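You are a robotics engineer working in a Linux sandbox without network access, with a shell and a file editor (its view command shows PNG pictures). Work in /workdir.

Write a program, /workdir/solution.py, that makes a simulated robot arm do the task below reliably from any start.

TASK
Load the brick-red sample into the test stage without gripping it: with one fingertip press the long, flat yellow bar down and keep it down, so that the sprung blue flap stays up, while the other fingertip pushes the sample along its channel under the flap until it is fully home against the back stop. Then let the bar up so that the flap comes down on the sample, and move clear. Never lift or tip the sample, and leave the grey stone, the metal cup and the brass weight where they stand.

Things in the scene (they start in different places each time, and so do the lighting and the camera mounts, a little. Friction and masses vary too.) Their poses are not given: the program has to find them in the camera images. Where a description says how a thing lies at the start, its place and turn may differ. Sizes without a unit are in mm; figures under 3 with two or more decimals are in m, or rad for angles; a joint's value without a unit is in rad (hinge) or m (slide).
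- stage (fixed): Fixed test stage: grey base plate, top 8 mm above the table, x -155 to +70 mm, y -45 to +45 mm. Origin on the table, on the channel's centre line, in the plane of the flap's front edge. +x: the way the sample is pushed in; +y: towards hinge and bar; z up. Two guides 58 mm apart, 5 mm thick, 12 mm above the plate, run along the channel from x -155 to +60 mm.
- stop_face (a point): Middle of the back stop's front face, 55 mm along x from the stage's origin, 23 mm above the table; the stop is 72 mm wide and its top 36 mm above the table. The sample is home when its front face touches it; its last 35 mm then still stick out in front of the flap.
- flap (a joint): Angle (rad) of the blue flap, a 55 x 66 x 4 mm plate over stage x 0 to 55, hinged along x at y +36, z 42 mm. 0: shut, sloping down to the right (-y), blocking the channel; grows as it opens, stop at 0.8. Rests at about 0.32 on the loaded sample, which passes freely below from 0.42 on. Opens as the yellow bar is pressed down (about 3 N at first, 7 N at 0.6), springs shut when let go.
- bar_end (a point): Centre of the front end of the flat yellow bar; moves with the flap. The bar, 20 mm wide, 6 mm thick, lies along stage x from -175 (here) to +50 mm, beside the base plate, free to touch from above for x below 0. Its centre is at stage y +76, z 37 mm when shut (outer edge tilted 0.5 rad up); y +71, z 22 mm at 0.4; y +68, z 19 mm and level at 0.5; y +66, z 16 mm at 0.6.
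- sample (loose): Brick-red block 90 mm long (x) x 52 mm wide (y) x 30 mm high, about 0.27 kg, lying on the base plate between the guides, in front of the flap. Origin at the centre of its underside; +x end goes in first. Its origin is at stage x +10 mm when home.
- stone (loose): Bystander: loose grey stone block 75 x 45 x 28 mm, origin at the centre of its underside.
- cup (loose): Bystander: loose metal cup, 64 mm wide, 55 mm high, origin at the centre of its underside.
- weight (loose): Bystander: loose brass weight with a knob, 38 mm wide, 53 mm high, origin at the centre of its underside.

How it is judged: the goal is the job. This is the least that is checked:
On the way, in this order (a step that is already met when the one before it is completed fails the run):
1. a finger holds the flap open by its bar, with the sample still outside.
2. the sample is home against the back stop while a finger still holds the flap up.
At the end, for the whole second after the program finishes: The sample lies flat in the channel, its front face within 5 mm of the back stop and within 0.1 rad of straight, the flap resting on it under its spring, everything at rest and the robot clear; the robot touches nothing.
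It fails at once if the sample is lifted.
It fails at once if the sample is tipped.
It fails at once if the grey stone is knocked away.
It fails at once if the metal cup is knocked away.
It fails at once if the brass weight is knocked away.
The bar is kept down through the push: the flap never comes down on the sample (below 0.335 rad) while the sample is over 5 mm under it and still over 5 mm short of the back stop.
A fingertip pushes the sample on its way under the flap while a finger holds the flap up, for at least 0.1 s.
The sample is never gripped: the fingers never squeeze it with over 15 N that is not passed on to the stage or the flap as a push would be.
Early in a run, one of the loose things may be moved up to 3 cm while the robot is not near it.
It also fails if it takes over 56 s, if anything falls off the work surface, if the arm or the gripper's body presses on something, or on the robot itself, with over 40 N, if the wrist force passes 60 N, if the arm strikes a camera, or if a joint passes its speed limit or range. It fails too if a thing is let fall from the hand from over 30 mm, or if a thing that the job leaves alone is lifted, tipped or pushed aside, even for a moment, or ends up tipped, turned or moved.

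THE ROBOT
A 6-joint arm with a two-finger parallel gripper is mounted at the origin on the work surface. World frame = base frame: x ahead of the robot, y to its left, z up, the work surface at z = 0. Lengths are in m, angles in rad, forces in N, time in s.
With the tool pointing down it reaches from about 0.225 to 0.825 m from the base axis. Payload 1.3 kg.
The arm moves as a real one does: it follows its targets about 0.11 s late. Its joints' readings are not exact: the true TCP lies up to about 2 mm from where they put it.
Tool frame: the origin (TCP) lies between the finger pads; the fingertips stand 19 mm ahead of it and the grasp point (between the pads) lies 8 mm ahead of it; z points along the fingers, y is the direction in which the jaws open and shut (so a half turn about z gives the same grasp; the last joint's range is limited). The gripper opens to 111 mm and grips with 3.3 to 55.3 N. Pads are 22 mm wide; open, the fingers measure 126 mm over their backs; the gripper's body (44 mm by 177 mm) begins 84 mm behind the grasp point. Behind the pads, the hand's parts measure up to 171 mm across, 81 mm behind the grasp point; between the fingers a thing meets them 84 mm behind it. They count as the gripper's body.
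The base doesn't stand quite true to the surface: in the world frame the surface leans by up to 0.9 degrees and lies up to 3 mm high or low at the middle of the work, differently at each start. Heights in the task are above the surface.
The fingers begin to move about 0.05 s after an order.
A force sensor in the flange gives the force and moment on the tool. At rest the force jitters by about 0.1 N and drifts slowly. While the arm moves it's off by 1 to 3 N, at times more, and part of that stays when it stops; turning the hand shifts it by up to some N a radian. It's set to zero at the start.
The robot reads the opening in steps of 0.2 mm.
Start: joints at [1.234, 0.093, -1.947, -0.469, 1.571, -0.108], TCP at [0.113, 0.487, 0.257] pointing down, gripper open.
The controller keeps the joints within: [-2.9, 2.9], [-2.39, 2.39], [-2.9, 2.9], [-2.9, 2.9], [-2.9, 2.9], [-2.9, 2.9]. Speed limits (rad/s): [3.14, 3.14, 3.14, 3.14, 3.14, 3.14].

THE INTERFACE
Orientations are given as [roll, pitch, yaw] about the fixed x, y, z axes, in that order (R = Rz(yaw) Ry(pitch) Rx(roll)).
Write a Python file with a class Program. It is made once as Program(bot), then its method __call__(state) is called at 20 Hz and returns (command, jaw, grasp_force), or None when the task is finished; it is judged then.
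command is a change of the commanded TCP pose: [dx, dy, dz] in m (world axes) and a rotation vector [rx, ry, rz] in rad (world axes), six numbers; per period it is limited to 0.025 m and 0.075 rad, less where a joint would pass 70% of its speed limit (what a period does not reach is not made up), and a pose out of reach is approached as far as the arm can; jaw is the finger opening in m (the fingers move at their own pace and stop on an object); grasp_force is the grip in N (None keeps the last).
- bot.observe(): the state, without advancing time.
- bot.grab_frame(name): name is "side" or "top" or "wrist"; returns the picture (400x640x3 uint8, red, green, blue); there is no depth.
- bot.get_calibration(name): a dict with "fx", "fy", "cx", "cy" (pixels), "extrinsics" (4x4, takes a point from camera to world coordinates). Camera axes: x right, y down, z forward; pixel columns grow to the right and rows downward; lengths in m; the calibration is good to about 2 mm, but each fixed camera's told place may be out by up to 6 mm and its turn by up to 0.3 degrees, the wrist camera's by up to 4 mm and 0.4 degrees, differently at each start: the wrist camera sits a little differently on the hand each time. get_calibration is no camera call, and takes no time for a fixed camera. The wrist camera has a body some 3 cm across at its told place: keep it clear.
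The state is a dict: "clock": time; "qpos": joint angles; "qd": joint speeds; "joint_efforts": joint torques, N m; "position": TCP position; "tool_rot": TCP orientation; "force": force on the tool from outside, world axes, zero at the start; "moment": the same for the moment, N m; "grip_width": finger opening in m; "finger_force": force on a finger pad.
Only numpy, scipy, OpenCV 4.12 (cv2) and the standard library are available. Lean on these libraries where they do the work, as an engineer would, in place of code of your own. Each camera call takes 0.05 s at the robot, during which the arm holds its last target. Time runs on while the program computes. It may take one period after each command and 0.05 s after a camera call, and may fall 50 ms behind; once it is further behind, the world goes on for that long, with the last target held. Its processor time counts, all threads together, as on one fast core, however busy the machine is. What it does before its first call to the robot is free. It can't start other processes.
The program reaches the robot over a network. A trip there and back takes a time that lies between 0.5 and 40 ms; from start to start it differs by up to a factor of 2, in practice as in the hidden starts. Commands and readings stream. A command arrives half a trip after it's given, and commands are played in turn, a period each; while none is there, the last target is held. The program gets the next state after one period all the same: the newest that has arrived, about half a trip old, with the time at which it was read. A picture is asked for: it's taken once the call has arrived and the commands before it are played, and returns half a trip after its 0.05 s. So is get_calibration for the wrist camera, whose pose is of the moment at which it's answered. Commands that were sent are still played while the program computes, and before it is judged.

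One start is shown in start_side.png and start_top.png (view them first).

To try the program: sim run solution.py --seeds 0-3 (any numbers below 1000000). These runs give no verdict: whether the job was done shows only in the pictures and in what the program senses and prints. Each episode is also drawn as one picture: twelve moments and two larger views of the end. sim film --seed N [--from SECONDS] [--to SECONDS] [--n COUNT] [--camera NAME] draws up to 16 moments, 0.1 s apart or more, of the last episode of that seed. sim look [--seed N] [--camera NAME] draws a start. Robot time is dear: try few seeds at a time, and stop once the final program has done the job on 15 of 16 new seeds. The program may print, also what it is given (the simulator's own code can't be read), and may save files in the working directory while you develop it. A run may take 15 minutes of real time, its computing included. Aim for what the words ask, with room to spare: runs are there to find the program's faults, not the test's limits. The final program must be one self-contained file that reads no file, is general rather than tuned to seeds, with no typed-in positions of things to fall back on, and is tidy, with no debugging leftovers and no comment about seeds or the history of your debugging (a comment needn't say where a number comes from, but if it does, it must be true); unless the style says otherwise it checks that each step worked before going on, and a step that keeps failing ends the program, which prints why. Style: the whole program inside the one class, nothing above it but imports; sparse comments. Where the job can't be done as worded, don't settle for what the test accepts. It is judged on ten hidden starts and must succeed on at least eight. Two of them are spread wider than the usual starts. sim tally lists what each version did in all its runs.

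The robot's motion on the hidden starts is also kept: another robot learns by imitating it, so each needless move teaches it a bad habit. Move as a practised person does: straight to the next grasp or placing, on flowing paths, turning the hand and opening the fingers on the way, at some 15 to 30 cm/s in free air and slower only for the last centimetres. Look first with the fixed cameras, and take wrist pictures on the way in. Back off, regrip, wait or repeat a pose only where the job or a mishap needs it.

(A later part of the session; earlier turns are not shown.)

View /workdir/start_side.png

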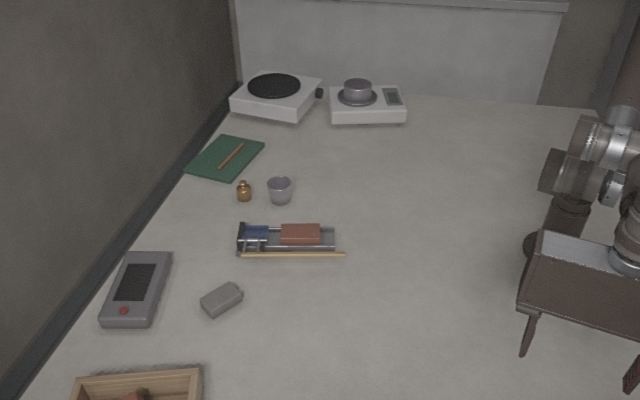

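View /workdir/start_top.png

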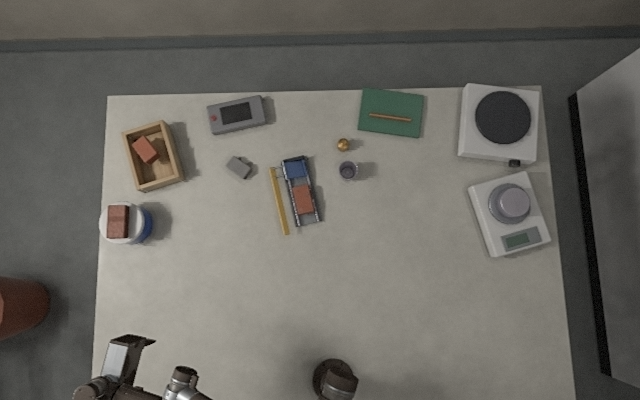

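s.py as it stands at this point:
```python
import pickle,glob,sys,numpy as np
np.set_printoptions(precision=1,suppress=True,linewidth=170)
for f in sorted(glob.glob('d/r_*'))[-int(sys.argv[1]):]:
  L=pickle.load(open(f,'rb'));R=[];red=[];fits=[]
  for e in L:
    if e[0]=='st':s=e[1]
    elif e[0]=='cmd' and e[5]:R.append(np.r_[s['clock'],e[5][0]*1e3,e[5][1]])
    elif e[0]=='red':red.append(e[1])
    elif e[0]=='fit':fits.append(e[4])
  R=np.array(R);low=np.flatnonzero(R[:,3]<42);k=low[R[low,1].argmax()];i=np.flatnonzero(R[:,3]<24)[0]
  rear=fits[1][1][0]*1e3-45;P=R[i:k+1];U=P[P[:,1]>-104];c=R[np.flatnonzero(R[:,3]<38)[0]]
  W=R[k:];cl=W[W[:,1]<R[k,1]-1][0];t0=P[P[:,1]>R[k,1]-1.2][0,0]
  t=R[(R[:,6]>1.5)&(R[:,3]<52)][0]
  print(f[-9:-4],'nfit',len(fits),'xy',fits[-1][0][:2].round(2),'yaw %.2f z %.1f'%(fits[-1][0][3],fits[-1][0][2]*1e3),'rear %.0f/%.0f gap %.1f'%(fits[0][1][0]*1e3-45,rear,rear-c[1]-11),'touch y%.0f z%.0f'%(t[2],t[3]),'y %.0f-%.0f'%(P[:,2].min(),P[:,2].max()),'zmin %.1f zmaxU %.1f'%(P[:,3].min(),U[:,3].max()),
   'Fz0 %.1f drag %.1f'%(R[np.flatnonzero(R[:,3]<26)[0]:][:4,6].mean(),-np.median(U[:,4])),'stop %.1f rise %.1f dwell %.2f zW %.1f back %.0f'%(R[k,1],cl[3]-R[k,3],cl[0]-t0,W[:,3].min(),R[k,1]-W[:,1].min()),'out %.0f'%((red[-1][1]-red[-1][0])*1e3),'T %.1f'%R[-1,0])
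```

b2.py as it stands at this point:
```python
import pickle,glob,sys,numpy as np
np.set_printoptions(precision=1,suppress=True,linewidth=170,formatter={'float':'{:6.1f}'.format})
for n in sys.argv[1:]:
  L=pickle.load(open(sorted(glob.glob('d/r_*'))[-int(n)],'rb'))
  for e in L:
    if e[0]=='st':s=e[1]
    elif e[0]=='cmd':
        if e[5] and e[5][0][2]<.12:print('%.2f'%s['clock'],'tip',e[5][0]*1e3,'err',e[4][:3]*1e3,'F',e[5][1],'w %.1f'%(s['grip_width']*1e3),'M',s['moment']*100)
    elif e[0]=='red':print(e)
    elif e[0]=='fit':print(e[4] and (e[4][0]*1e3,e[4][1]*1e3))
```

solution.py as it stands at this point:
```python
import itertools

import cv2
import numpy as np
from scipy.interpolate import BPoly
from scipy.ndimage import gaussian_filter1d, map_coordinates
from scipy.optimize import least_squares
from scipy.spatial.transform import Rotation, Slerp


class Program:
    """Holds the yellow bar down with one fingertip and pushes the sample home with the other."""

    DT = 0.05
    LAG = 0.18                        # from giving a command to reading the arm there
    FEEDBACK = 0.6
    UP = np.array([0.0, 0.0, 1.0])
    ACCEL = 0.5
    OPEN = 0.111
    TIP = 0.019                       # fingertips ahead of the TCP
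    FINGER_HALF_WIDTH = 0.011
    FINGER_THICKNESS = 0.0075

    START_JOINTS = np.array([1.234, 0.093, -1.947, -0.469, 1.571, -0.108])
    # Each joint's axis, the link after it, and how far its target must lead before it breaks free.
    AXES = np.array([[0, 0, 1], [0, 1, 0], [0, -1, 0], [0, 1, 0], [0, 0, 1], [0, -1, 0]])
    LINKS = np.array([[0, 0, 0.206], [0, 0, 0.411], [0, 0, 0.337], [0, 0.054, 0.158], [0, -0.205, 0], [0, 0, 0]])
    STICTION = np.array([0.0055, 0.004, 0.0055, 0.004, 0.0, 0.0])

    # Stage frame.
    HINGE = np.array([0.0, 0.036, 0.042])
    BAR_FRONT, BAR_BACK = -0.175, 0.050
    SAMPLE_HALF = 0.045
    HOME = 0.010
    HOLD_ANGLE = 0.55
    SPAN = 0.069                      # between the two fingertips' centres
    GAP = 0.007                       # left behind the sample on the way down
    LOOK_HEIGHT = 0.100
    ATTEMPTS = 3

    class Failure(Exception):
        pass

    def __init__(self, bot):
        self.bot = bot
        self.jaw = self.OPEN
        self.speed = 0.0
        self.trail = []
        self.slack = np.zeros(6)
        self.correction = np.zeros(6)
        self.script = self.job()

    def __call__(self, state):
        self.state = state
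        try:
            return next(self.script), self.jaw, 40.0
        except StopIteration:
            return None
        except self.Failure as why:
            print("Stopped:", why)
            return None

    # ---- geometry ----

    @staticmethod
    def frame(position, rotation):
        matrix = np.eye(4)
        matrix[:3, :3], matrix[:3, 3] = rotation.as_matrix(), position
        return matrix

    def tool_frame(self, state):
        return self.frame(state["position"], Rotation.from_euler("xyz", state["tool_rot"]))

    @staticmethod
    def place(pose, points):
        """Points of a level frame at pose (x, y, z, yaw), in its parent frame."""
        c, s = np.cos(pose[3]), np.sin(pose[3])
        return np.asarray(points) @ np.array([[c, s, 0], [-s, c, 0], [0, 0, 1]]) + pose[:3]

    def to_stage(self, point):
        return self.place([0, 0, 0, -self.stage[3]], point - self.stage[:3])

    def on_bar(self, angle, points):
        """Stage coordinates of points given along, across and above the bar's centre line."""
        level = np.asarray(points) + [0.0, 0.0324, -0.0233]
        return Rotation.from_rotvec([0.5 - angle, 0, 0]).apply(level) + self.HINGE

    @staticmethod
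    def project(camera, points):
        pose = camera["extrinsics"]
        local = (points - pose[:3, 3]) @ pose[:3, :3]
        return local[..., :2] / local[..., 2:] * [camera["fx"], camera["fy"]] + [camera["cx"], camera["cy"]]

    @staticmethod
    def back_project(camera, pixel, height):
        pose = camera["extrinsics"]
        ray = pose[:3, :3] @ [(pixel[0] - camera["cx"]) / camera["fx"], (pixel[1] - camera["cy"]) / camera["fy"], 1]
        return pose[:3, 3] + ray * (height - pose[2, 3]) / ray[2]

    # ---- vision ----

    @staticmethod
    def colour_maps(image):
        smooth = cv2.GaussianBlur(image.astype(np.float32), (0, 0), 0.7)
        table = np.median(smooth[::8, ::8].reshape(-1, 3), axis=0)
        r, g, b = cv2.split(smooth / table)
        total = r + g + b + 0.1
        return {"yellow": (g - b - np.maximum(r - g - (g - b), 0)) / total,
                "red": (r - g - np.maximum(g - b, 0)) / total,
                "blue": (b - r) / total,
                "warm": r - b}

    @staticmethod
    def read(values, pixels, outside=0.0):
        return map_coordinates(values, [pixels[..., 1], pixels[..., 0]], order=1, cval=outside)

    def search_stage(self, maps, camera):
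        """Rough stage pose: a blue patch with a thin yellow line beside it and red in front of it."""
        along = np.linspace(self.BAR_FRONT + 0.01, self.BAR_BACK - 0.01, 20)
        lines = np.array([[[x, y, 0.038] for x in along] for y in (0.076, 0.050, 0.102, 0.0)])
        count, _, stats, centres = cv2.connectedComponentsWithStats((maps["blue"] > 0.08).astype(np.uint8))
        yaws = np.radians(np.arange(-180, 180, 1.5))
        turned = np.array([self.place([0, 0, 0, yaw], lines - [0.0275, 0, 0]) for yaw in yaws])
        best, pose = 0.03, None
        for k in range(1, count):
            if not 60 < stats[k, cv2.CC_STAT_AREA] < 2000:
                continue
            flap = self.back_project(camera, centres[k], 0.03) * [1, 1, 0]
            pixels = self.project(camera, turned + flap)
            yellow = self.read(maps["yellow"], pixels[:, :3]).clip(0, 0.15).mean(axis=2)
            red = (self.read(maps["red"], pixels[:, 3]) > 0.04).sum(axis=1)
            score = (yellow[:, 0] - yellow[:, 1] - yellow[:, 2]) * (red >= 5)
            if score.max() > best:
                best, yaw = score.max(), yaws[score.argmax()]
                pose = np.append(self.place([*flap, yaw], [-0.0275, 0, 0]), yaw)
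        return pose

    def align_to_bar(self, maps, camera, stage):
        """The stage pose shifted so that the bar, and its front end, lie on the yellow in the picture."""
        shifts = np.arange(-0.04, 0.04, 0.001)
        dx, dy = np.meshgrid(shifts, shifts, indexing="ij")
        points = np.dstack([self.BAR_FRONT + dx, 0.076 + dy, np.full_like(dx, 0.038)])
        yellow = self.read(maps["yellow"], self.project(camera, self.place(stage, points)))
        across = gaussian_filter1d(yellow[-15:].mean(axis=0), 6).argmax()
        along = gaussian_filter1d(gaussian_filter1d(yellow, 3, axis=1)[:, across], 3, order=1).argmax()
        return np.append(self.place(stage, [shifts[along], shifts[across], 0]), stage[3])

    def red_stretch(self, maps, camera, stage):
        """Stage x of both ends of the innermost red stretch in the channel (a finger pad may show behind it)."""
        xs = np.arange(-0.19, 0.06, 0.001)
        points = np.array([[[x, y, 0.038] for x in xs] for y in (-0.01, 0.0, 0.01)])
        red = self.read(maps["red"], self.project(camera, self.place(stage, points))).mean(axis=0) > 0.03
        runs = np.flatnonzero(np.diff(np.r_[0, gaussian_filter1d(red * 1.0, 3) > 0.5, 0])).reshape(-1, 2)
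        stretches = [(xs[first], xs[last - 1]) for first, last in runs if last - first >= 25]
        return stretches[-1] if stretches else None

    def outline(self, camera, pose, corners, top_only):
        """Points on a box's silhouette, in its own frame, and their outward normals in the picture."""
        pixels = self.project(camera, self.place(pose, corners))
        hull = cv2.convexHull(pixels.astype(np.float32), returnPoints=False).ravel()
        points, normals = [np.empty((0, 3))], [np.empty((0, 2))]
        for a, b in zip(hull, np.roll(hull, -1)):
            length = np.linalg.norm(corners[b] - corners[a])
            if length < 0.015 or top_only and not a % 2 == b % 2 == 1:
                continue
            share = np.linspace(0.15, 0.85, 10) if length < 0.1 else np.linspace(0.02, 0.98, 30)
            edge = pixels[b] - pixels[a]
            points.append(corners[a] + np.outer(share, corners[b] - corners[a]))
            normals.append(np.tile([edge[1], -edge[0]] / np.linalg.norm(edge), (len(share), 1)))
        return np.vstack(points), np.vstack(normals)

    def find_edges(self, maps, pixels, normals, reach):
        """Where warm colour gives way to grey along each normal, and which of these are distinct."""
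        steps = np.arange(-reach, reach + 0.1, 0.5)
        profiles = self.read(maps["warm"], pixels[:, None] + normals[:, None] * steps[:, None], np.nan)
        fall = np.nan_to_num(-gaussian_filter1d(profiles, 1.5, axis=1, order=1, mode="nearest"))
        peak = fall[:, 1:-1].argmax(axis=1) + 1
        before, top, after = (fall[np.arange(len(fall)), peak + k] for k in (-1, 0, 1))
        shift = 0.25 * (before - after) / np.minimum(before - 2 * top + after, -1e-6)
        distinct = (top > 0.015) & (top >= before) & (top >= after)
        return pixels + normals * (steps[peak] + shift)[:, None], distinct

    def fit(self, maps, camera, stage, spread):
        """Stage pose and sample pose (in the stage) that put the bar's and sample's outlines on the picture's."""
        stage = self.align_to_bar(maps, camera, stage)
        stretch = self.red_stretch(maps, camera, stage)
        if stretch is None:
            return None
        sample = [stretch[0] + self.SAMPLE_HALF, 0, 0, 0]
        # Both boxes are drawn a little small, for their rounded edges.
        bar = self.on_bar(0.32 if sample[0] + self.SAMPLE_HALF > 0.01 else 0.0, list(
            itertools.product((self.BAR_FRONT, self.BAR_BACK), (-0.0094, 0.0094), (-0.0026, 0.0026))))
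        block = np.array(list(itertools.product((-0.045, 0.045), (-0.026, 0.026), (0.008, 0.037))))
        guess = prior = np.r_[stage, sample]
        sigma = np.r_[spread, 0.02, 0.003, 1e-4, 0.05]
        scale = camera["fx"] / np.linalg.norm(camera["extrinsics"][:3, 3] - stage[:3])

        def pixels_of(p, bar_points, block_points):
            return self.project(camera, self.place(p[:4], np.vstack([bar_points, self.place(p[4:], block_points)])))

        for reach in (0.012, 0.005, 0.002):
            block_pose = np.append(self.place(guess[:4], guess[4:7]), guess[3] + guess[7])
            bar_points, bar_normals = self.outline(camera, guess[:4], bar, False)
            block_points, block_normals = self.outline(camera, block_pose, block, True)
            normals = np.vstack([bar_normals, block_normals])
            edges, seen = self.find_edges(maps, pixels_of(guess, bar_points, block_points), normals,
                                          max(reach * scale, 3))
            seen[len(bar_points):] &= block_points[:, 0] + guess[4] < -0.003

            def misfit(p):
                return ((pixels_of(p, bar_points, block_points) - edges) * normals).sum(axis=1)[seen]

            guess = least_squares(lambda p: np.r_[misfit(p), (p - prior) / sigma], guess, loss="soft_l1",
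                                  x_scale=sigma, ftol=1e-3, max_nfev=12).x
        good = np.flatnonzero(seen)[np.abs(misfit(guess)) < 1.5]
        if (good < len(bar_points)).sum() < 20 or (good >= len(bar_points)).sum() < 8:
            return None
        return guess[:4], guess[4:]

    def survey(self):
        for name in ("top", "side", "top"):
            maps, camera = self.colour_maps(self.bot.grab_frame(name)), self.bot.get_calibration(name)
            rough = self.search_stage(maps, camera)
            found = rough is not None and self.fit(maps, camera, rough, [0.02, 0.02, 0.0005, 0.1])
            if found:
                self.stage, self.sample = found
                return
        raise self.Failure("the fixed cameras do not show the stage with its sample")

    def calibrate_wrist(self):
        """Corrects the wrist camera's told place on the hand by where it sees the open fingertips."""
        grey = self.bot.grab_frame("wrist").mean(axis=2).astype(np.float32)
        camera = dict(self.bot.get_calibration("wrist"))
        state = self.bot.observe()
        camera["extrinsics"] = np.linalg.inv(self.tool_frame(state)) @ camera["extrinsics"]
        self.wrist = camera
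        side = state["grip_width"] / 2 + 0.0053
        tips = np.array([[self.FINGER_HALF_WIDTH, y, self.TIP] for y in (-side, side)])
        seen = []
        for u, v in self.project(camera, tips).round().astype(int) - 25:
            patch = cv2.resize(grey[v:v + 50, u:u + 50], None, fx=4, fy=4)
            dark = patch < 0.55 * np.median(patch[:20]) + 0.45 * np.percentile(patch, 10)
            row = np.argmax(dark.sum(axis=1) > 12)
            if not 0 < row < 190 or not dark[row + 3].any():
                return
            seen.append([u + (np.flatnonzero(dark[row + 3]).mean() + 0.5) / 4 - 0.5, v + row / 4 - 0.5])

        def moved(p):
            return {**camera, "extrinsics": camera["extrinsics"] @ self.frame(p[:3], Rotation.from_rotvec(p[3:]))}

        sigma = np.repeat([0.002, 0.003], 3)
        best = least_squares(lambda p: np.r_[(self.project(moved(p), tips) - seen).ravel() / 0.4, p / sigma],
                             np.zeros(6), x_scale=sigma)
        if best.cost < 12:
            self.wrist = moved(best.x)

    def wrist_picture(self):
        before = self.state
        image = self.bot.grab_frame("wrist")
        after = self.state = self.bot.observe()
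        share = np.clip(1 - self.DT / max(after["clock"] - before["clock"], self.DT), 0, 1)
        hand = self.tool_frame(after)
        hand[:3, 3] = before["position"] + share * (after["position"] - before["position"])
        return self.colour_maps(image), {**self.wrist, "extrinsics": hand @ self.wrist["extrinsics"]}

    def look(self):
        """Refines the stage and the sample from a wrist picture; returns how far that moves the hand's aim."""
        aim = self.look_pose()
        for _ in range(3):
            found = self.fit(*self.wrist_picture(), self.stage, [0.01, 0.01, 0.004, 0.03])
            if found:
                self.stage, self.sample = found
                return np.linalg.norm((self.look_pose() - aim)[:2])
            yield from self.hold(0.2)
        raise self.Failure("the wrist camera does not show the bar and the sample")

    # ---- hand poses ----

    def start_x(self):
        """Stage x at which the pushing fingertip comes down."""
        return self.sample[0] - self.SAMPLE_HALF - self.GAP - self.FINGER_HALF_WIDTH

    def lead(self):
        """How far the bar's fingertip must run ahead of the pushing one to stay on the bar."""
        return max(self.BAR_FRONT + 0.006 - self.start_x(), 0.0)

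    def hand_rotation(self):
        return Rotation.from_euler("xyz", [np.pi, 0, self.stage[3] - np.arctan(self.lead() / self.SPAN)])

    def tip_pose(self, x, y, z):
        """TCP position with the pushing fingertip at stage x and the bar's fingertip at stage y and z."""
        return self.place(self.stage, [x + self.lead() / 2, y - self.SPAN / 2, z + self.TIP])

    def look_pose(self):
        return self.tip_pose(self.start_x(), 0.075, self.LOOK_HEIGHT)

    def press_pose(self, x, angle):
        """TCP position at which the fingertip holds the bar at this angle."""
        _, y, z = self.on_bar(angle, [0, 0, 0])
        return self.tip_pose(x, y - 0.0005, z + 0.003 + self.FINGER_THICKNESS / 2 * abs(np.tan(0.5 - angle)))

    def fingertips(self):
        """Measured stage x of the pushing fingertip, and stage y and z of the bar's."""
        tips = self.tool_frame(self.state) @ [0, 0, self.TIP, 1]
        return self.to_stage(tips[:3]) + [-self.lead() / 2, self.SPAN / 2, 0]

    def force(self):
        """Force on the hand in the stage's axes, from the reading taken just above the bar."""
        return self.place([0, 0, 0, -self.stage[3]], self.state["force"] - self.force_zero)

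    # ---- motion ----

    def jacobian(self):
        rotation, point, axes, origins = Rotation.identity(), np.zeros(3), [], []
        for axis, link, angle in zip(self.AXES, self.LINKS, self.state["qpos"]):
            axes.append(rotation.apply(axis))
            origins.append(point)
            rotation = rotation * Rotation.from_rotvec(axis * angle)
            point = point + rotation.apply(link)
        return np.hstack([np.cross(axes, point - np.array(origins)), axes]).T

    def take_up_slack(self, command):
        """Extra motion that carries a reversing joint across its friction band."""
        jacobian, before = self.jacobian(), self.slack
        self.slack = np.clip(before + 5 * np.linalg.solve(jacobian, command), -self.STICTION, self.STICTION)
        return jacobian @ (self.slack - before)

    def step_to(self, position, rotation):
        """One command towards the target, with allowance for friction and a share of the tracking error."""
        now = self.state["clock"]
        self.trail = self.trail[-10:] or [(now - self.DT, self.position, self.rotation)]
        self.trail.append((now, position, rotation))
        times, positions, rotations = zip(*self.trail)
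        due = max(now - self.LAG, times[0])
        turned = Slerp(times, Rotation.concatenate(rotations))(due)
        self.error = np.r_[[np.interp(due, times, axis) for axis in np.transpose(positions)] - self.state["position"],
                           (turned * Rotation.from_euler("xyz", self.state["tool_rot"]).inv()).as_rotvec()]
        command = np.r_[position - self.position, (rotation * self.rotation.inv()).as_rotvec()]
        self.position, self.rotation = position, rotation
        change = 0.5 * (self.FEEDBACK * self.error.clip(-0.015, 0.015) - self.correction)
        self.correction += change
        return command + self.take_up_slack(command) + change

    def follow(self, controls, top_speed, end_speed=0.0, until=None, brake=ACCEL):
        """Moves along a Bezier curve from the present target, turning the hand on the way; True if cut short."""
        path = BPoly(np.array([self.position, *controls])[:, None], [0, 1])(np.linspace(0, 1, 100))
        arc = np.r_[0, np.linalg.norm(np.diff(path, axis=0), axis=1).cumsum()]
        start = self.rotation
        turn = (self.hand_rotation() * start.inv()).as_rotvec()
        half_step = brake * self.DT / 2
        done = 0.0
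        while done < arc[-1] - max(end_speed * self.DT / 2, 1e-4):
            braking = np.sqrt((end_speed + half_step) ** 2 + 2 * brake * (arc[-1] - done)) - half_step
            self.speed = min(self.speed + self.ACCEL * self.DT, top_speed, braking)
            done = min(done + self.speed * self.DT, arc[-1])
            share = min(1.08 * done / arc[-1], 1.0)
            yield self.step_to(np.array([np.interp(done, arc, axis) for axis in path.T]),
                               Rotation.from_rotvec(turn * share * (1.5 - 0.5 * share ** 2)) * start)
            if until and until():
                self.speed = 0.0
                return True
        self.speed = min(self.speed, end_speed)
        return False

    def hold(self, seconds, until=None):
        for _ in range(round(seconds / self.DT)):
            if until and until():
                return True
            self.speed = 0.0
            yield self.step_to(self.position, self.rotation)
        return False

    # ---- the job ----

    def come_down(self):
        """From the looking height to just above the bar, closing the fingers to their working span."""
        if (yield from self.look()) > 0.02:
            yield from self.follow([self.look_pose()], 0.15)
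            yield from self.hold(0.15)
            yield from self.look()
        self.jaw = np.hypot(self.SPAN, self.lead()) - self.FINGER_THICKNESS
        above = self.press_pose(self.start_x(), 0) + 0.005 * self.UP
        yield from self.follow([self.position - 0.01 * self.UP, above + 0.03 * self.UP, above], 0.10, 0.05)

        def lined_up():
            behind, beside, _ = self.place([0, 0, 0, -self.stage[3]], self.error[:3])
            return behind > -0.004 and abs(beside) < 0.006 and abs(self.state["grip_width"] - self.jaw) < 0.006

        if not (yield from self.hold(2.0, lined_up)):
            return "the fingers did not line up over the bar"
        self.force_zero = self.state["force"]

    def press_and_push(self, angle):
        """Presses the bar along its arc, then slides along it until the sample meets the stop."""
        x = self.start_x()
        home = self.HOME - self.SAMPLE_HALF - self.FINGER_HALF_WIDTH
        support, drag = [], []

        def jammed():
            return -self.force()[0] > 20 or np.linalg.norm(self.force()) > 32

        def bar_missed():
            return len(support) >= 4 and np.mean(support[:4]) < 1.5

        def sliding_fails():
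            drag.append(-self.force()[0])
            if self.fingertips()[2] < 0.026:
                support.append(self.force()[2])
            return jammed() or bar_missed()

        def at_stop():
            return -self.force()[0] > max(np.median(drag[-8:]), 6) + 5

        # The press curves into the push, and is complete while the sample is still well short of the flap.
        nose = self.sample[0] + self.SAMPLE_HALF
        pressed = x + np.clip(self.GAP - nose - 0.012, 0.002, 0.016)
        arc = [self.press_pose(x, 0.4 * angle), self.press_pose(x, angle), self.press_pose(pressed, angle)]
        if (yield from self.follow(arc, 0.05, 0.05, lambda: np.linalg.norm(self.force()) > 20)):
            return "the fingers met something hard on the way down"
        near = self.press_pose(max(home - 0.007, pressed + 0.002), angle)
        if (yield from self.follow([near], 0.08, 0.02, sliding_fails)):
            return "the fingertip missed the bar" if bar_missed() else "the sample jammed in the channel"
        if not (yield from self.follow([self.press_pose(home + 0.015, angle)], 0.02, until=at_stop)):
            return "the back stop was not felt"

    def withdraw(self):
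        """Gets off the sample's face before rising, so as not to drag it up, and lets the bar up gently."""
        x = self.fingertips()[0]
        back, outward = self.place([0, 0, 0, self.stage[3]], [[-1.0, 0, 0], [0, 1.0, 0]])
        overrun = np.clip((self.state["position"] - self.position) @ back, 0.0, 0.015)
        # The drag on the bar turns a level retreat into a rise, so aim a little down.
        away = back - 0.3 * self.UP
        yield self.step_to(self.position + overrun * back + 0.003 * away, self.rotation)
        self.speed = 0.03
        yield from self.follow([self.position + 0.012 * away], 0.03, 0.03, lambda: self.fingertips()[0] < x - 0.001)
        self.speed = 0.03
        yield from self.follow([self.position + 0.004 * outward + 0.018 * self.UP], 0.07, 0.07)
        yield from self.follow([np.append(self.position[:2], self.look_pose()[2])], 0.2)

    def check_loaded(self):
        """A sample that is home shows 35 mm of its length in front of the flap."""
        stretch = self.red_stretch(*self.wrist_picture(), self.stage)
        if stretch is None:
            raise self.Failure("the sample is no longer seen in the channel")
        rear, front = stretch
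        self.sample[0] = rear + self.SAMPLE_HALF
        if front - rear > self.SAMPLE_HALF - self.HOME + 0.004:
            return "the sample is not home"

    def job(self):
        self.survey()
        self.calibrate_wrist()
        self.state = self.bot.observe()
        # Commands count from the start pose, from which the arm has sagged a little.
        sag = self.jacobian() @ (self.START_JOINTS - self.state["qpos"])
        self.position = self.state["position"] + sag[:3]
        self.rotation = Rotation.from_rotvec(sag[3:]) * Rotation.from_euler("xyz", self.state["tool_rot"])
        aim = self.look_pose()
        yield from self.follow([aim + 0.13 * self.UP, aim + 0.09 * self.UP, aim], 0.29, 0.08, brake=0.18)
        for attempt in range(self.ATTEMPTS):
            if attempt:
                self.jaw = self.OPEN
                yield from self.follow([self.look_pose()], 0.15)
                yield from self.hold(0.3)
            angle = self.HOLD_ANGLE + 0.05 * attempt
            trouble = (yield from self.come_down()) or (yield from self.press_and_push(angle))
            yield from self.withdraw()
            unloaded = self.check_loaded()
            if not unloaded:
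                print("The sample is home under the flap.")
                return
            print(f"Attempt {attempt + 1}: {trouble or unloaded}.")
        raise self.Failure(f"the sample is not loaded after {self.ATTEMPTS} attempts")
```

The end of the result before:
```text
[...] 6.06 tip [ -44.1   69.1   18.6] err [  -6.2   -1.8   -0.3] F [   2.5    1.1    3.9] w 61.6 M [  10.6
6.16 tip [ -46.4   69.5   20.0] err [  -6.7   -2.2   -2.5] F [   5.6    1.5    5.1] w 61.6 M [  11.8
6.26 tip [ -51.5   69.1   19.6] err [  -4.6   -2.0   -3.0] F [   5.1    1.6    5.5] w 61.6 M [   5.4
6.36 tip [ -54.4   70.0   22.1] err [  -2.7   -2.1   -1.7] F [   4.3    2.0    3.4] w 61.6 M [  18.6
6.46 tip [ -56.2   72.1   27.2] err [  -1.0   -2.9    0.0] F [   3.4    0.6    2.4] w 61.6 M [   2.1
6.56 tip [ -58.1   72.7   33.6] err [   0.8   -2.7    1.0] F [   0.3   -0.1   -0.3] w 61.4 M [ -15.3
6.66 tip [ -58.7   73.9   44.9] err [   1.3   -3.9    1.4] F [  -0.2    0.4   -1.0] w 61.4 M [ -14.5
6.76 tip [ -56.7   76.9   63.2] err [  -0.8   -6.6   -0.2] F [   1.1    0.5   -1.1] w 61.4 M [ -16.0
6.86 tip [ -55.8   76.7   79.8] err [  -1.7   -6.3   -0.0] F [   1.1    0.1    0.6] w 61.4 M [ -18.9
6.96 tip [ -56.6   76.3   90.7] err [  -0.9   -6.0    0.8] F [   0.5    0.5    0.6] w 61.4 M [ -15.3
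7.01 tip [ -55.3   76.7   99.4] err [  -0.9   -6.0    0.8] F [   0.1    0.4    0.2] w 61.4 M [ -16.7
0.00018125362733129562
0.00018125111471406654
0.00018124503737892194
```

```bash
cd /workdir; python3 - <<'E'
s=open('solution.py').read()
a=s.index('        """Extra motion that carries');b=s.index("    def step_to")
s=s[:a]+'''        """Extra motion that carries a reversing joint across its friction band, and fades as the servo takes over."""
        jacobian, before = self.jacobian(), self.slack
        self.slack = np.clip(before + 5 * np.linalg.solve(jacobian, command), -self.STICTION, self.STICTION)
        change = self.slack - before - 0.1 * self.kick
        self.kick += change
        return jacobian @ change

'''+s[b:]
s=s.replace("        self.slack = np.zeros(6)\n","        self.slack = np.zeros(6)\n        self.kick = np.zeros(6)\n")
s=s.replace("            return -self.force()[0] > max(np.median(drag[-8:]), 6) + 5","            margin = 4 if self.fingertips()[0] > home - 0.003 else 9\n            return -self.force()[0] > max(np.median(drag[-8:]), 5) + margin")
s=s.replace("home - 0.007, pressed","home - 0.006, pressed").replace("[near], 0.08, 0.02,","[near], 0.08, 0.016,").replace("angle)], 0.02, until=at_stop","angle)], 0.016, until=at_stop")
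open('solution.py','w').write(s)
E
cat solution.py wrap.py > dev.py; sim run dev.py --seeds 6-9; python3 s.py 4;  for i in 1 2 3 4; do python3 b2.py $i | cut -c1-90 | awk 'NR>4 && NR%3==0'; done
```

```text
seed 6: ran (8.44 s)
  peaks (forces smoothed over 0.04 s; joint_speed as a share of its limit): {'wrist_N': 15.55, 'joint_speed': 0.22}
  printed:
    The sample is home under the flap.
    /workdir/d/r_1799219826684540168.pkl
seed 7: ran (8.68 s)
  peaks (forces smoothed over 0.04 s; joint_speed as a share of its limit): {'wrist_N': 17.61, 'joint_speed': 0.21}
  printed:
    The sample is home under the flap.
    /workdir/d/r_1799219826649735925.pkl
seed 8: ran (8.25 s)
  peaks (forces smoothed over 0.04 s; joint_speed as a share of its limit): {'wrist_N': 16.68, 'joint_speed': 0.22}
  printed:
    The sample is home under the flap.
    /workdir/d/r_1799219827237031903.pkl
seed 9: ran (8.69 s)
  peaks (forces smoothed over 0.04 s; joint_speed as a share of its limit): {'wrist_N': 17.67, 'joint_speed': 0.24}
  printed:
    The sample is home under the flap.
    /workdir/d/r_1799219828331348234.pkl
seed 6 drawn, picture: /workdir/pics/film_34_6.png
seed 7 drawn, picture: /workdir/pics/film_34_7.png
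seed 8 drawn, picture: /workdir/pics/film_34_8.png
seed 9 drawn, picture: /workdir/pics/film_34_9.png
4 run
35925 nfit 2 xy [0.6 0.1] yaw -0.19 z 2.1 rear -133/-133 gap 5.6 touch y76 z42 y 67-69 zmin 18.9 zmaxU 19.2 Fz0 5.9 drag 7.0 stop -45.0 rise 2.1 dwell 0.35 zW 19.0 back 17 out 35 T 7.3
40168 nfit 2 xy [0.6 0. ] yaw -0.09 z 0.8 rear -109/-109 gap 5.6 touch y75 z42 y 67-68 zmin 19.5 zmaxU 19.8 Fz0 5.7 drag 5.5 stop -44.6 rise 1.8 dwell 0.40 zW 19.6 back 17 out 35 T 7.1
31903 nfit 2 xy [0.6 0.1] yaw 0.20 z -1.0 rear -113/-114 gap 5.7 touch y75 z42 y 65-68 zmin 19.6 zmaxU 19.9 Fz0 5.3 drag 6.6 stop -46.1 rise 1.5 dwell 0.35 zW 19.6 back 17 out 35 T 6.8
48234 nfit 2 xy [0.6 0. ] yaw 0.19 z -1.8 rear -118/-119 gap 6.3 touch y73 z42 y 67-70 zmin 18.5 zmaxU 19.1 Fz0 7.3 drag 7.9 stop -47.1 rise 1.0 dwell 0.35 zW 18.5 back 16 out 36 T 7.3
3.25 tip [-130.8   70.8  106.4] err [   1.2    3.5   -2.3] F [   0.0    0.0    0.0] w 111.
3.40 tip [-130.1   71.8   96.3] err [  -0.2    2.4    0.4] F [   0.0    0.0    0.0] w 97.6
3.55 tip [-133.9   72.5   81.7] err [   0.3    2.1    0.4] F [   0.0    0.0    0.0] w 74.1
3.70 tip [-135.7   72.8   68.1] err [  -0.5    2.0   -0.8] F [   0.0    0.0    0.0] w 62.2
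3.85 tip [-137.3   73.1   53.2] err [  -0.1    1.9   -0.7] F [  -0.4   -0.1    0.0] w 61.6
4.00 tip [-136.9   73.3   44.0] err [  -0.4    1.1   -0.3] F [   0.4    0.7    0.2] w 61.4
4.15 tip [-136.4   72.8   36.6] err [  -0.4   -0.1   -0.2] F [  -1.8    0.3    3.3] w 61.4
4.30 tip [-136.3   70.6   28.8] err [   0.8   -0.1    0.6] F [  -5.9   -1.1    5.0] w 61.4
4.45 tip [-132.2   68.7   23.2] err [   0.6   -0.4    0.3] F [  -6.2   -0.7    6.3] w 61.4
4.60 tip [-127.3   67.7   20.0] err [   2.3   -0.5    0.7] F [  -9.3   -0.9    9.4] w 61.4
4.75 tip [-117.3   69.5   19.2] err [   1.9   -2.5    1.1] F [  -8.1    0.1    7.9] w 61.4
4.90 tip [-105.4   69.2   19.1] err [   2.1   -2.2    1.2] F [  -7.2    1.7    7.6] w 61.6
5.05 tip [ -93.8   68.4   19.0] err [   2.3   -1.3    1.3] F [  -7.8    1.1    6.6] w 61.6
5.20 tip [ -82.0   68.0   18.9] err [   2.3   -0.8    1.4] F [  -8.3    1.2    7.7] w 61.6
5.35 tip [ -70.0   67.7   18.8] err [   2.3   -0.6    1.5] F [  -7.6    1.3    6.8] w 61.6
5.50 tip [ -58.8   67.6   18.7] err [   2.8   -0.3    1.6] F [  -8.1    1.3    6.5] w 61.6
5.65 tip [ -53.8   67.5   18.7] err [   2.9   -0.2    1.6] F [  -8.1    1.1    7.0] w 61.6
5.80 tip [ -51.0   67.4   18.6] err [   2.6   -0.2    1.7] F [  -7.7    1.1    6.7] w 61.6
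5.95 tip [ -48.8   67.4   18.6] err [   2.7   -0.1    1.7] F [  -8.0    1.3    6.9] w 61.6
6.10 tip [ -47.2   67.3   18.5] err [   3.4    0.1    1.8] F [ -12.4    2.3   11.0] w 61.4
6.25 tip [ -47.2   67.6   18.9] err [   2.4   -0.4    1.1] F [  -1.9    0.0    5.3] w 61.4
6.40 tip [ -48.0   68.6   20.2] err [  -4.7   -2.6   -1.8] F [   5.0    1.2    4.6] w 61.6
6.55 tip [ -51.6   69.6   21.9] err [  -5.2   -4.0   -4.8] F [   6.2    0.1    5.4] w 61.4
6.70 tip [ -57.2   71.4   24.3] err [  -0.9   -3.3   -0.0] F [   4.7    0.5    3.3] w 61.4
6.85 tip [ -62.6   72.1   32.0] err [   3.9   -1.2    3.1] F [  -1.1    0.5   -1.2] w 61.4
7.00 tip [ -61.6   72.9   52.9] err [   3.2   -2.1    1.7] F [  -1.1    0.6    0.1] w 61.4
7.15 tip [ -59.6   71.8   78.4] err [   1.1   -1.4    1.7] F [   0.3   -0.6    0.1] w 61.4
('red', (np.float64(-0.035999999999999865), np.float64(1.6653345369377348e-16)))
2.89 tip [-132.2   65.3  105.6] err [  -0.9    3.8   -3.3] F [   0.0    0.0    0.0] w 111.
3.04 tip [-130.7   69.8   97.1] err [  -1.5   -0.2   -1.4] F [   0.0    0.0    0.0] w 100.
3.19 tip [-133.1   81.0   81.6] err [   2.4   -8.1   -0.7] F [   0.0    0.0    0.0] w 76.8
3.34 tip [-131.7   73.6   67.9] err [  -0.6    0.4   -1.8] F [   0.0    0.0    0.0] w 62.4
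3.49 tip [-131.7   72.8   53.0] err [  -1.0    2.0   -1.7] F [   0.1   -0.4   -0.3] w 61.6
3.64 tip [-131.5   75.4   44.4] err [  -0.5   -1.0   -0.7] F [  -0.1   -0.3    0.4] w 61.4
3.79 tip [-131.0   74.8   37.6] err [  -0.5   -2.1   -1.2] F [  -0.1   -0.3    3.0] w 61.4
3.94 tip [-130.8   72.7   29.9] err [   0.6   -2.0   -0.5] F [  -1.7    0.9    3.2] w 61.6
4.09 tip [-126.5   68.1   24.0] err [  -0.4    0.0   -0.5] F [  -4.4    1.1    4.5] w 61.6
4.24 tip [-120.4   65.7   21.0] err [  -0.0    1.1   -0.4] F [  -7.2   -0.5    7.0] w 61.4
4.39 tip [-112.4   65.8   19.9] err [   1.2    1.1    0.4] F [  -7.2    0.4    7.3] w 61.4
4.54 tip [-100.4   66.2   19.9] err [   1.3    0.7    0.4] F [  -6.6    0.5    6.2] w 61.4
4.69 tip [ -88.3   66.3   19.9] err [   1.3    0.6    0.4] F [  -6.2    0.2    6.4] w 61.4
4.84 tip [ -76.5   66.3   19.8] err [   1.4    0.6    0.5] F [  -6.0    0.7    6.7] w 61.4
4.99 tip [ -64.5   66.4   19.8] err [   1.5    0.5    0.5] F [  -7.0    0.0    6.2] w 61.4
5.14 tip [ -54.6   66.5   19.8] err [   1.6    0.5    0.5] F [  -6.1   -0.1    5.9] w 61.4
5.29 tip [ -51.1   66.5   19.7] err [   1.0    0.4    0.6] F [  -6.3    0.2    6.1] w 61.4
5.44 tip [ -48.9   66.5   19.7] err [   1.2    0.4    0.6] F [  -6.7   -0.1    6.4] w 61.4
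5.59 tip [ -46.8   66.5   19.7] err [   1.4    0.4    0.6] F [  -8.1    0.5    8.0] w 61.4
5.74 tip [ -46.1   66.6   19.6] err [   3.1    0.7    0.7] F [ -11.2    0.6   10.6] w 61.4
5.89 tip [ -46.3   67.5   20.9] err [  -4.9   -1.7   -2.1] F [   3.1    1.8    3.9] w 61.6
6.04 tip [ -51.8   65.9   20.7] err [  -4.0   -0.0   -3.2] F [   5.0   -0.1    5.3] w 61.6
6.19 tip [ -56.5   66.2   22.0] err [  -1.9    0.9   -1.1] F [   4.6    0.8    4.5] w 61.6
6.34 tip [ -59.3   69.5   29.4] err [   0.8    0.4    1.7] F [   3.7    0.5    2.9] w 61.4
6.49 tip [ -62.5   71.5   42.5] err [   4.2   -0.4    4.3] F [   0.1   -0.8    0.0] w 61.4
6.64 tip [ -59.5   71.8   69.3] err [   1.5   -1.3    3.1] F [   0.1    0.1    0.6] w 61.4
6.79 tip [ -59.8   71.9   89.2] err [   1.7   -1.3    2.5] F [  -0.1   -0.2    0.3] w 61.4
3.02 tip [-126.0   70.0  104.5] err [   0.3    3.1   -1.6] F [   0.0    0.0    0.0] w 111.
3.26 tip [-124.2   70.7   97.3] err [  -1.5    2.6   -2.0] F [   0.0    0.0    0.0] w 104.
3.41 tip [-127.8   77.0   80.9] err [   0.8   -3.0    1.3] F [   0.0    0.0    0.0] w 82.0
3.56 tip [-128.8   82.2   67.5] err [   0.9   -7.5   -0.3] F [   0.0    0.0    0.0] w 63.2
3.71 tip [-127.8   76.2   52.9] err [   0.3   -1.4   -0.4] F [   0.2    0.8   -0.5] w 61.6
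3.86 tip [-127.2   76.5   44.1] err [  -0.4   -1.8   -0.4] F [  -1.0    1.1    1.4] w 61.4
4.01 tip [-126.0   73.5   36.9] err [  -1.1   -0.5   -0.5] F [  -0.4    2.0    2.4] w 61.4
4.16 tip [-126.0   71.2   29.1] err [  -0.0   -0.6    0.2] F [  -2.3    2.0    3.7] w 61.6
4.31 tip [-122.1   68.0   23.3] err [  -0.3    0.1    0.1] F [  -4.7    1.6    5.4] w 61.4
4.46 tip [-115.1   66.8   21.2] err [  -0.6    0.0   -0.7] F [  -5.6    1.1    6.2] w 61.4
4.61 tip [-108.0   66.9   19.8] err [   0.3   -0.2    0.5] F [  -6.4    0.9    6.9] w 61.4
4.76 tip [ -96.3   67.6   19.8] err [   0.6   -1.0    0.5] F [  -5.4    1.2    6.0] w 61.4
4.91 tip [ -84.4   67.7   19.7] err [   0.6   -1.0    0.6] F [  -5.1    2.0    5.0] w 61.6
5.06 tip [ -72.5   67.7   19.6] err [   0.7   -1.1    0.7] F [  -5.3    1.7    5.8] w 61.6
5.21 tip [ -60.7   67.8   19.5] err [   0.9   -1.2    0.8] F [  -5.5    1.5    5.1] w 61.6
5.36 tip [ -53.3   67.8   19.7] err [   1.5   -1.2    0.6] F [  -5.2    1.9    5.0] w 61.6
5.51 tip [ -50.3   67.8   19.7] err [   0.9   -1.2    0.6] F [  -5.6    1.5    6.2] w 61.4
5.66 tip [ -48.1   67.8   19.6] err [   1.1   -1.2    0.7] F [  -5.1    1.4    5.9] w 61.4
5.81 tip [ -45.7   67.8   19.6] err [   1.1   -1.2    0.7] F [  -6.0    1.4    5.8] w 61.4
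5.96 tip [ -44.8   67.9   19.5] err [   2.5   -1.5    0.8] F [ -11.4    1.7   11.1] w 61.4
6.11 tip [ -44.7   68.7   20.7] err [  -4.0   -1.7   -1.5] F [   2.3    2.4    4.3] w 61.6
6.26 tip [ -49.4   68.0   20.8] err [  -3.6   -1.0   -2.8] F [   5.7    2.2    6.2] w 61.6
6.41 tip [ -55.0   68.1   22.6] err [  -0.5   -0.5   -1.3] F [   3.9    2.8    3.3] w 61.6
6.56 tip [ -57.8   71.1   30.7] err [   2.1   -1.6    0.9] F [   2.5    1.1    2.0] w 61.4
6.71 tip [ -60.5   71.5   44.1] err [   4.6   -1.7    3.1] F [   0.3    1.5   -1.0] w 61.4
6.86 tip [ -57.1   72.3   71.3] err [   1.4   -2.1    1.4] F [   1.1    0.7    0.6] w 61.4
7.01 tip [ -58.1   72.1   89.2] err [   2.4   -2.0    2.7] F [  -0.3    1.1    0.1] w 61.4
2.84 tip [-146.9   73.3  102.7] err [   0.1    1.0   -1.7] F [   0.0    0.0    0.0] w 111.
3.08 tip [-145.4   74.1   96.2] err [  -1.5    0.6   -2.2] F [   0.0    0.0    0.0] w 105.
3.23 tip [-149.9   75.6   79.8] err [   1.0   -1.4    1.1] F [   0.0    0.0    0.0] w 83.4
3.38 tip [-154.3   82.5   66.0] err [   2.7   -8.1    0.0] F [   0.0    0.0    0.0] w 63.6
3.52 tip [-151.9   76.7   51.7] err [   1.0   -2.0   -0.4] F [   0.4   -0.2    0.4] w 61.6
3.67 tip [-151.7   77.6   43.9] err [   0.4   -3.1   -0.3] F [  -1.2    0.5    1.1] w 61.4
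3.83 tip [-149.2   73.7   37.3] err [  -1.3   -0.5   -0.9] F [  -0.6    1.0    2.7] w 61.4
3.98 tip [-148.9   71.6   29.8] err [  -0.4   -1.0   -0.4] F [  -1.7    0.9    3.8] w 61.6
4.12 tip [-146.8   68.5   22.7] err [   1.3   -0.6    0.8] F [  -5.8   -1.4    5.1] w 61.4
4.28 tip [-140.5   67.4   20.1] err [   1.7   -0.9    0.5] F [  -7.0   -0.7    7.3] w 61.4
4.42 tip [-131.9   67.7   19.3] err [   2.2   -1.5    1.0] F [  -6.4   -0.2    7.5] w 61.4
4.58 tip [-120.0   68.0   19.4] err [   2.3   -1.8    0.9] F [  -7.2    0.9    7.3] w 61.4
4.72 tip [-108.1   68.1   19.3] err [   2.4   -1.8    1.0] F [  -6.6    0.3    7.6] w 61.4
4.88 tip [ -96.3   68.1   19.2] err [   2.5   -2.0    1.1] F [  -7.4    0.2    6.9] w 61.4
5.03 tip [ -84.4   68.2   19.1] err [   2.6   -2.0    1.2] F [  -6.9    0.7    7.4] w 61.4
5.17 tip [ -72.4   68.3   19.1] err [   2.6   -2.2    1.2] F [  -6.5   -0.2    6.8] w 61.4
5.33 tip [ -60.6   68.3   19.1] err [   2.7   -2.2    1.2] F [  -7.0    0.5    6.7] w 61.6
5.47 tip [ -54.7   68.3   19.1] err [   2.6   -2.1    1.2] F [  -7.0    0.9    7.1] w 61.4
5.62 tip [ -52.3   68.2   18.9] err [   2.6   -2.1    1.4] F [  -7.1    0.2    7.0] w 61.4
5.78 tip [ -50.0   68.4   19.0] err [   2.7   -2.2    1.3] F [  -7.2    0.7    7.4] w 61.4
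5.92 tip [ -47.6   68.4   19.0] err [   2.7   -2.3    1.3] F [  -7.0    0.6    7.0] w 61.4
6.08 tip [ -45.8   68.5   19.0] err [   3.2   -2.4    1.3] F [ -10.5   -0.3   10.1] w 61.4
6.22 tip [ -45.0   68.8   19.0] err [   4.8   -3.1    1.3] F [ -10.5    0.1   10.3] w 61.4
6.38 tip [ -46.2   69.5   21.1] err [  -4.6   -2.0   -2.3] F [   4.0    2.5    4.9] w 61.6
6.53 tip [ -52.3   65.8   19.4] err [  -2.3    1.2   -1.9] F [   4.7    1.9    4.6] w 61.6
6.67 tip [ -56.2   67.3   24.3] err [   0.5    0.9    0.4] F [   3.9    1.2    3.9] w 61.6
6.83 tip [ -60.3   69.3   32.1] err [   4.3    0.0    3.4] F [  -0.0   -0.9   -0.4] w 61.4
6.97 tip [ -60.0   73.2   52.4] err [   3.4   -3.7    2.6] F [  -0.5    0.4    1.5] w 61.4
7.12 tip [ -57.2   72.1   78.7] err [   1.0   -2.1    1.6] F [  -0.2    0.0    0.7] w 61.4
('red', (np.float64(-0.033999999999999864), np.float64(0.0010000000000001674)))
```

```bash
cd /workdir; python3 - <<'E'
s=open('solution.py').read()
s=s.replace('''        return self.tip_pose(self.start_x(), 0.075, self.LOOK_HEIGHT)
''','''        return self.press_pose(self.start_x(), 0) + self.LOOK_DISTANCE * self.slant()
''').replace('''    def look_pose(self):''','''    def slant(self):
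        """The hand comes down from the bar's side, so that the base joint need not reverse on the way."""
        return self.place([0, 0, 0, self.stage[3]], [0, 0.3, 1])

    def look_pose(self):''').replace("LOOK_HEIGHT = 0.100","LOOK_DISTANCE = 0.058")
s=s.replace('''        above = self.press_pose(self.start_x(), 0) + 0.005 * self.UP
        yield from self.follow([self.position - 0.01 * self.UP, above + 0.03 * self.UP, above], 0.10, 0.05)''','''        above = self.press_pose(self.start_x(), 0) + 0.005 * self.slant()
        yield from self.follow([self.position - 0.01 * self.slant(), above + 0.025 * self.slant(), above], 0.10, 0.05)''')
s=s.replace("[aim + 0.13 * self.UP, aim + 0.09 * self.UP, aim]","[aim + 0.13 * self.slant(), aim + 0.09 * self.slant(), aim]")
s=s.replace("overrun * back + 0.003 * away","overrun * back + 0.003 * away - 0.001 * self.UP")
open('solution.py','w').write(s)
E
cat solution.py wrap.py > dev.py; sim run dev.py --seeds 6-9 | grep -v workdir; python3 s.py 4;  for i in 1 2 3 4; do python3 b2.py $i | cut -c1-90 | awk 'NR<5 || NR%2==0 && NR<34'; done
```

```text
seed 6: ran (8.44 s)
  peaks (forces smoothed over 0.04 s; joint_speed as a share of its limit): {'wrist_N': 15.77, 'joint_speed': 0.21}
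  printed:
    The sample is home under the flap.
seed 7: ran (8.58 s)
  peaks (forces smoothed over 0.04 s; joint_speed as a share of its limit): {'wrist_N': 17.95, 'joint_speed': 0.2}
  printed:
    The sample is home under the flap.
seed 8: ran (8.25 s)
  peaks (forces smoothed over 0.04 s; joint_speed as a share of its limit): {'wrist_N': 18.03, 'joint_speed': 0.21}
  printed:
    The sample is home under the flap.
seed 9: ran (8.59 s)
  peaks (forces smoothed over 0.04 s; joint_speed as a share of its limit): {'wrist_N': 19.58, 'joint_speed': 0.22}
  printed:
    The sample is home under the flap.
4 run
31658 nfit 2 xy [0.6 0. ] yaw -0.09 z 0.7 rear -109/-109 gap 7.1 touch y77 z45 y 67-68 zmin 19.5 zmaxU 19.9 Fz0 5.5 drag 5.9 stop -44.7 rise 0.9 dwell 0.40 zW 19.4 back 17 out 35 T 7.1
22047 nfit 2 xy [0.6 0.1] yaw -0.19 z 2.0 rear -133/-133 gap 6.7 touch y75 z35 y 68-69 zmin 19.2 zmaxU 19.6 Fz0 4.1 drag 7.0 stop -45.2 rise 0.5 dwell 0.40 zW 19.0 back 17 out 35 T 7.2
89180 nfit 2 xy [0.6 0.1] yaw 0.20 z -1.0 rear -113/-114 gap 6.1 touch y77 z43 y 66-68 zmin 19.5 zmaxU 19.8 Fz0 5.6 drag 7.1 stop -45.8 rise 0.7 dwell 0.45 zW 19.5 back 18 out 35 T 6.8
65997 nfit 2 xy [0.6 0. ] yaw 0.19 z -1.9 rear -118/-119 gap 6.1 touch y76 z44 y 66-69 zmin 19.0 zmaxU 19.7 Fz0 7.1 drag 7.3 stop -47.6 rise 1.7 dwell 0.50 zW 18.8 back 15 out 37 T 7.2
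('red', (np.float64(-0.12899999999999995), np.float64(-0.022999999999999854)))
(array([ 651.0,   21.8,   -0.1,  195.4]), array([ -73.5,   -0.7,    0.0,   -4.4]))
3.02 tip [-137.8   93.0  116.7] err [   0.4    4.2   -1.1] F [   0.0    0.0    0.0] w 111.
('red', (np.float64(-0.11999999999999994), np.float64(-0.02899999999999986)))
3.08 tip [-129.9   89.2  107.0] err [   0.4    3.5   -1.9] F [   0.0    0.0    0.0] w 111.
3.25 tip [-128.9   90.2  103.0] err [  -0.3    0.9   -2.8] F [   0.0    0.0    0.0] w 109.
3.35 tip [-129.3   91.2   94.6] err [  -0.0   -1.4    0.7] F [   0.0    0.0    0.0] w 97.6
3.45 tip [-131.9   91.0   84.4] err [   0.9   -3.4    1.4] F [   0.0    0.0    0.0] w 82.0
3.55 tip [-133.5   87.6   76.2] err [   0.3   -2.7    0.2] F [   0.0    0.0    0.0] w 66.7
3.65 tip [-135.1   83.3   67.2] err [  -0.2   -1.1   -0.4] F [   0.0    0.0    0.0] w 62.2
3.75 tip [-136.5   79.6   57.5] err [  -0.2   -0.1   -0.1] F [   0.0    0.0    0.0] w 61.6
3.85 tip [-137.4   77.2   49.1] err [   0.3   -0.2   -0.3] F [   0.3   -0.1    0.2] w 61.6
3.95 tip [-136.8   75.8   43.9] err [  -0.3   -0.1   -0.2] F [  -0.2    0.5    1.6] w 61.4
4.05 tip [-136.4   75.3   39.0] err [  -0.3   -1.0   -0.0] F [  -1.0    0.9    2.4] w 61.4
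4.15 tip [-136.0   74.1   34.2] err [  -0.2   -1.5    0.0] F [  -1.2    1.2    3.5] w 61.4
4.25 tip [-135.7   72.6   29.3] err [   0.4   -1.7    0.4] F [  -3.3    0.4    4.3] w 61.4
4.35 tip [-132.5   70.6   25.8] err [  -0.7   -1.7   -0.3] F [  -3.8    1.1    5.0] w 61.4
4.45 tip [-129.4   68.5   22.8] err [  -0.5   -1.0   -0.5] F [  -6.3    1.7    6.9] w 61.4
('red', (np.float64(-0.12399999999999994), np.float64(-0.01999999999999985)))
(array([ 593.6,  138.9,   -0.1,  207.1]), array([ -68.4,   -0.4,    0.0,   -5.5]))
2.65 tip [-130.6   93.2  118.4] err [  -1.6    3.7   -2.7] F [   0.0    0.0    0.0] w 111.
('red', (np.float64(-0.11499999999999994), np.float64(-0.024999999999999856)))
2.70 tip [-131.4   83.8  106.1] err [  -1.5    3.6   -2.9] F [   0.0    0.0    0.0] w 111.
2.89 tip [-131.2   85.1  102.4] err [  -1.2    1.3   -3.4] F [   0.0    0.0    0.0] w 110.
2.99 tip [-130.9   86.8   95.3] err [  -0.9   -1.3   -1.0] F [   0.0    0.0    0.0] w 100.
3.09 tip [-132.4   87.2   84.6] err [   0.7   -2.8   -0.2] F [   0.0    0.0    0.0] w 84.6
3.19 tip [-132.4   85.8   75.4] err [   0.8   -2.8   -0.9] F [   0.0    0.0    0.0] w 68.9
3.29 tip [-131.9   83.3   66.1] err [   0.2   -2.3   -1.5] F [   0.0    0.0    0.0] w 62.4
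3.39 tip [-131.8   80.7   56.4] err [  -0.1   -1.9   -1.5] F [  -0.3   -0.2    0.2] w 61.6
3.49 tip [-132.2   78.2   48.1] err [   0.3   -1.5   -1.0] F [  -0.8    0.3   -0.3] w 61.6
3.59 tip [-131.5   76.8   43.1] err [  -0.3   -1.5   -0.9] F [  -1.4    0.4    2.5] w 61.4
3.69 tip [-131.3   76.2   38.5] err [  -0.2   -2.5   -1.0] F [  -1.0    0.4    2.2] w 61.4
3.79 tip [-131.1   74.8   33.6] err [   0.2   -2.6   -0.7] F [  -1.5    1.3    3.0] w 61.6
3.89 tip [-130.4   72.3   28.8] err [   0.6   -1.9   -0.4] F [  -2.4    1.8    3.3] w 61.6
3.99 tip [-127.6   69.2   24.8] err [  -0.0   -0.6   -0.4] F [  -4.3    1.4    4.2] w 61.6
4.09 tip [-124.0   66.9   22.0] err [   0.1    0.4   -0.3] F [  -7.6    1.3    6.5] w 61.4
('red', (np.float64(-0.14199999999999996), np.float64(-0.04299999999999987)))
(array([ 635.0,   94.9,   -0.1, -184.2]), array([ -87.6,   -0.1,    0.0,   -1.6]))
2.74 tip [-151.1   97.9  118.3] err [   0.4   -0.4   -1.5] F [   0.0    0.0    0.0] w 111.
('red', (np.float64(-0.13199999999999995), np.float64(-0.04099999999999987)))
2.79 tip [-146.9   93.0  103.5] err [  -0.1    0.1   -1.9] F [   0.0    0.0    0.0] w 111.
2.98 tip [-146.2   91.0   99.0] err [  -0.8    0.6   -2.9] F [   0.0    0.0    0.0] w 110.
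3.08 tip [-146.8   90.3   91.6] err [  -0.6   -0.1   -0.2] F [   0.0    0.0    0.0] w 98.8
3.17 tip [-149.9   88.4   80.8] err [   1.2   -1.6    1.0] F [   0.0    0.0    0.0] w 83.4
3.27 tip [-151.5   87.3   72.2] err [   1.4   -3.5    0.2] F [   0.0    0.0    0.0] w 67.7
3.38 tip [-151.4   84.1   63.4] err [   0.7   -3.0   -0.6] F [   0.0    0.0    0.0] w 62.2
3.48 tip [-151.4   80.3   53.8] err [   0.4   -2.0   -0.6] F [   0.2    0.1   -1.3] w 61.6
3.58 tip [-151.5   77.7   46.4] err [   0.5   -1.5   -0.3] F [  -0.4    0.6   -1.4] w 61.6
3.67 tip [-150.9   77.1   42.1] err [  -0.1   -2.1   -0.7] F [  -1.1    0.1    1.4] w 61.4
3.77 tip [-150.4   75.8   37.5] err [  -0.4   -2.3   -0.9] F [  -0.6    0.6    1.3] w 61.4
3.88 tip [-149.9   74.0   32.6] err [  -0.3   -2.1   -0.7] F [  -1.1    1.5    2.2] w 61.6
3.98 tip [-149.1   71.7   27.6] err [   0.4   -1.8   -0.1] F [  -2.4    1.0    2.7] w 61.6
4.08 tip [-146.9   69.3   23.3] err [   1.1   -1.2    0.5] F [  -5.0    0.5    3.4] w 61.4
4.17 tip [-142.5   68.1   21.3] err [   0.8   -1.1   -0.0] F [  -7.0   -0.9    5.8] w 61.4
('red', (np.float64(-0.11899999999999994), np.float64(-0.014999999999999847)))
(array([ 621.1,   25.1,   -0.1,  -82.8]), array([ -63.7,   -0.1,    0.0,   -6.8]))
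2.92 tip [-126.8   95.3  116.5] err [   0.2    1.8   -1.2] F [   0.0    0.0    0.0] w 111.
('red', (np.float64(-0.10999999999999993), np.float64(-0.01899999999999985)))
2.98 tip [-125.8   89.3  103.7] err [  -0.0    2.6   -2.0] F [   0.0    0.0    0.0] w 111.
3.16 tip [-124.7   87.4  100.4] err [  -0.9    3.2   -3.0] F [   0.0    0.0    0.0] w 109.
3.26 tip [-126.2   90.9   91.7] err [  -0.1   -1.5    0.9] F [   0.0    0.0    0.0] w 97.6
3.36 tip [-128.2   90.3   81.4] err [   1.2   -3.7    1.5] F [   0.0    0.0    0.0] w 82.0
3.46 tip [-128.1   87.7   72.8] err [   0.8   -3.7    0.5] F [   0.0    0.0    0.0] w 66.7
3.56 tip [-127.1   81.5   63.8] err [  -0.1   -0.3   -0.1] F [   0.0    0.0    0.0] w 62.2
3.66 tip [-127.3   77.9   54.1] err [  -0.0    0.6   -0.0] F [  -0.4    0.3   -0.6] w 61.6
3.76 tip [-127.9   77.2   46.7] err [   0.3   -0.8   -0.2] F [   0.1    0.1   -0.5] w 61.6
3.86 tip [-127.5   77.2   41.9] err [  -0.1   -2.0   -0.3] F [  -1.2    0.3    1.4] w 61.4
3.96 tip [-127.6   76.6   36.8] err [   0.1   -2.9    0.1] F [  -1.2    1.0    1.7] w 61.4
4.06 tip [-126.9   75.0   32.2] err [  -0.0   -3.0    0.1] F [  -2.1    1.8    2.8] w 61.4
4.16 tip [-125.7   72.4   27.7] err [   0.1   -2.2    0.1] F [  -2.7    2.4    3.0] w 61.6
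4.26 tip [-122.2   69.5   24.2] err [  -0.8   -1.1   -0.3] F [  -4.4    1.6    4.4] w 61.6
4.36 tip [-118.1   67.7   21.9] err [  -0.8   -0.5   -0.6] F [  -6.0    1.7    6.0] w 61.4
```

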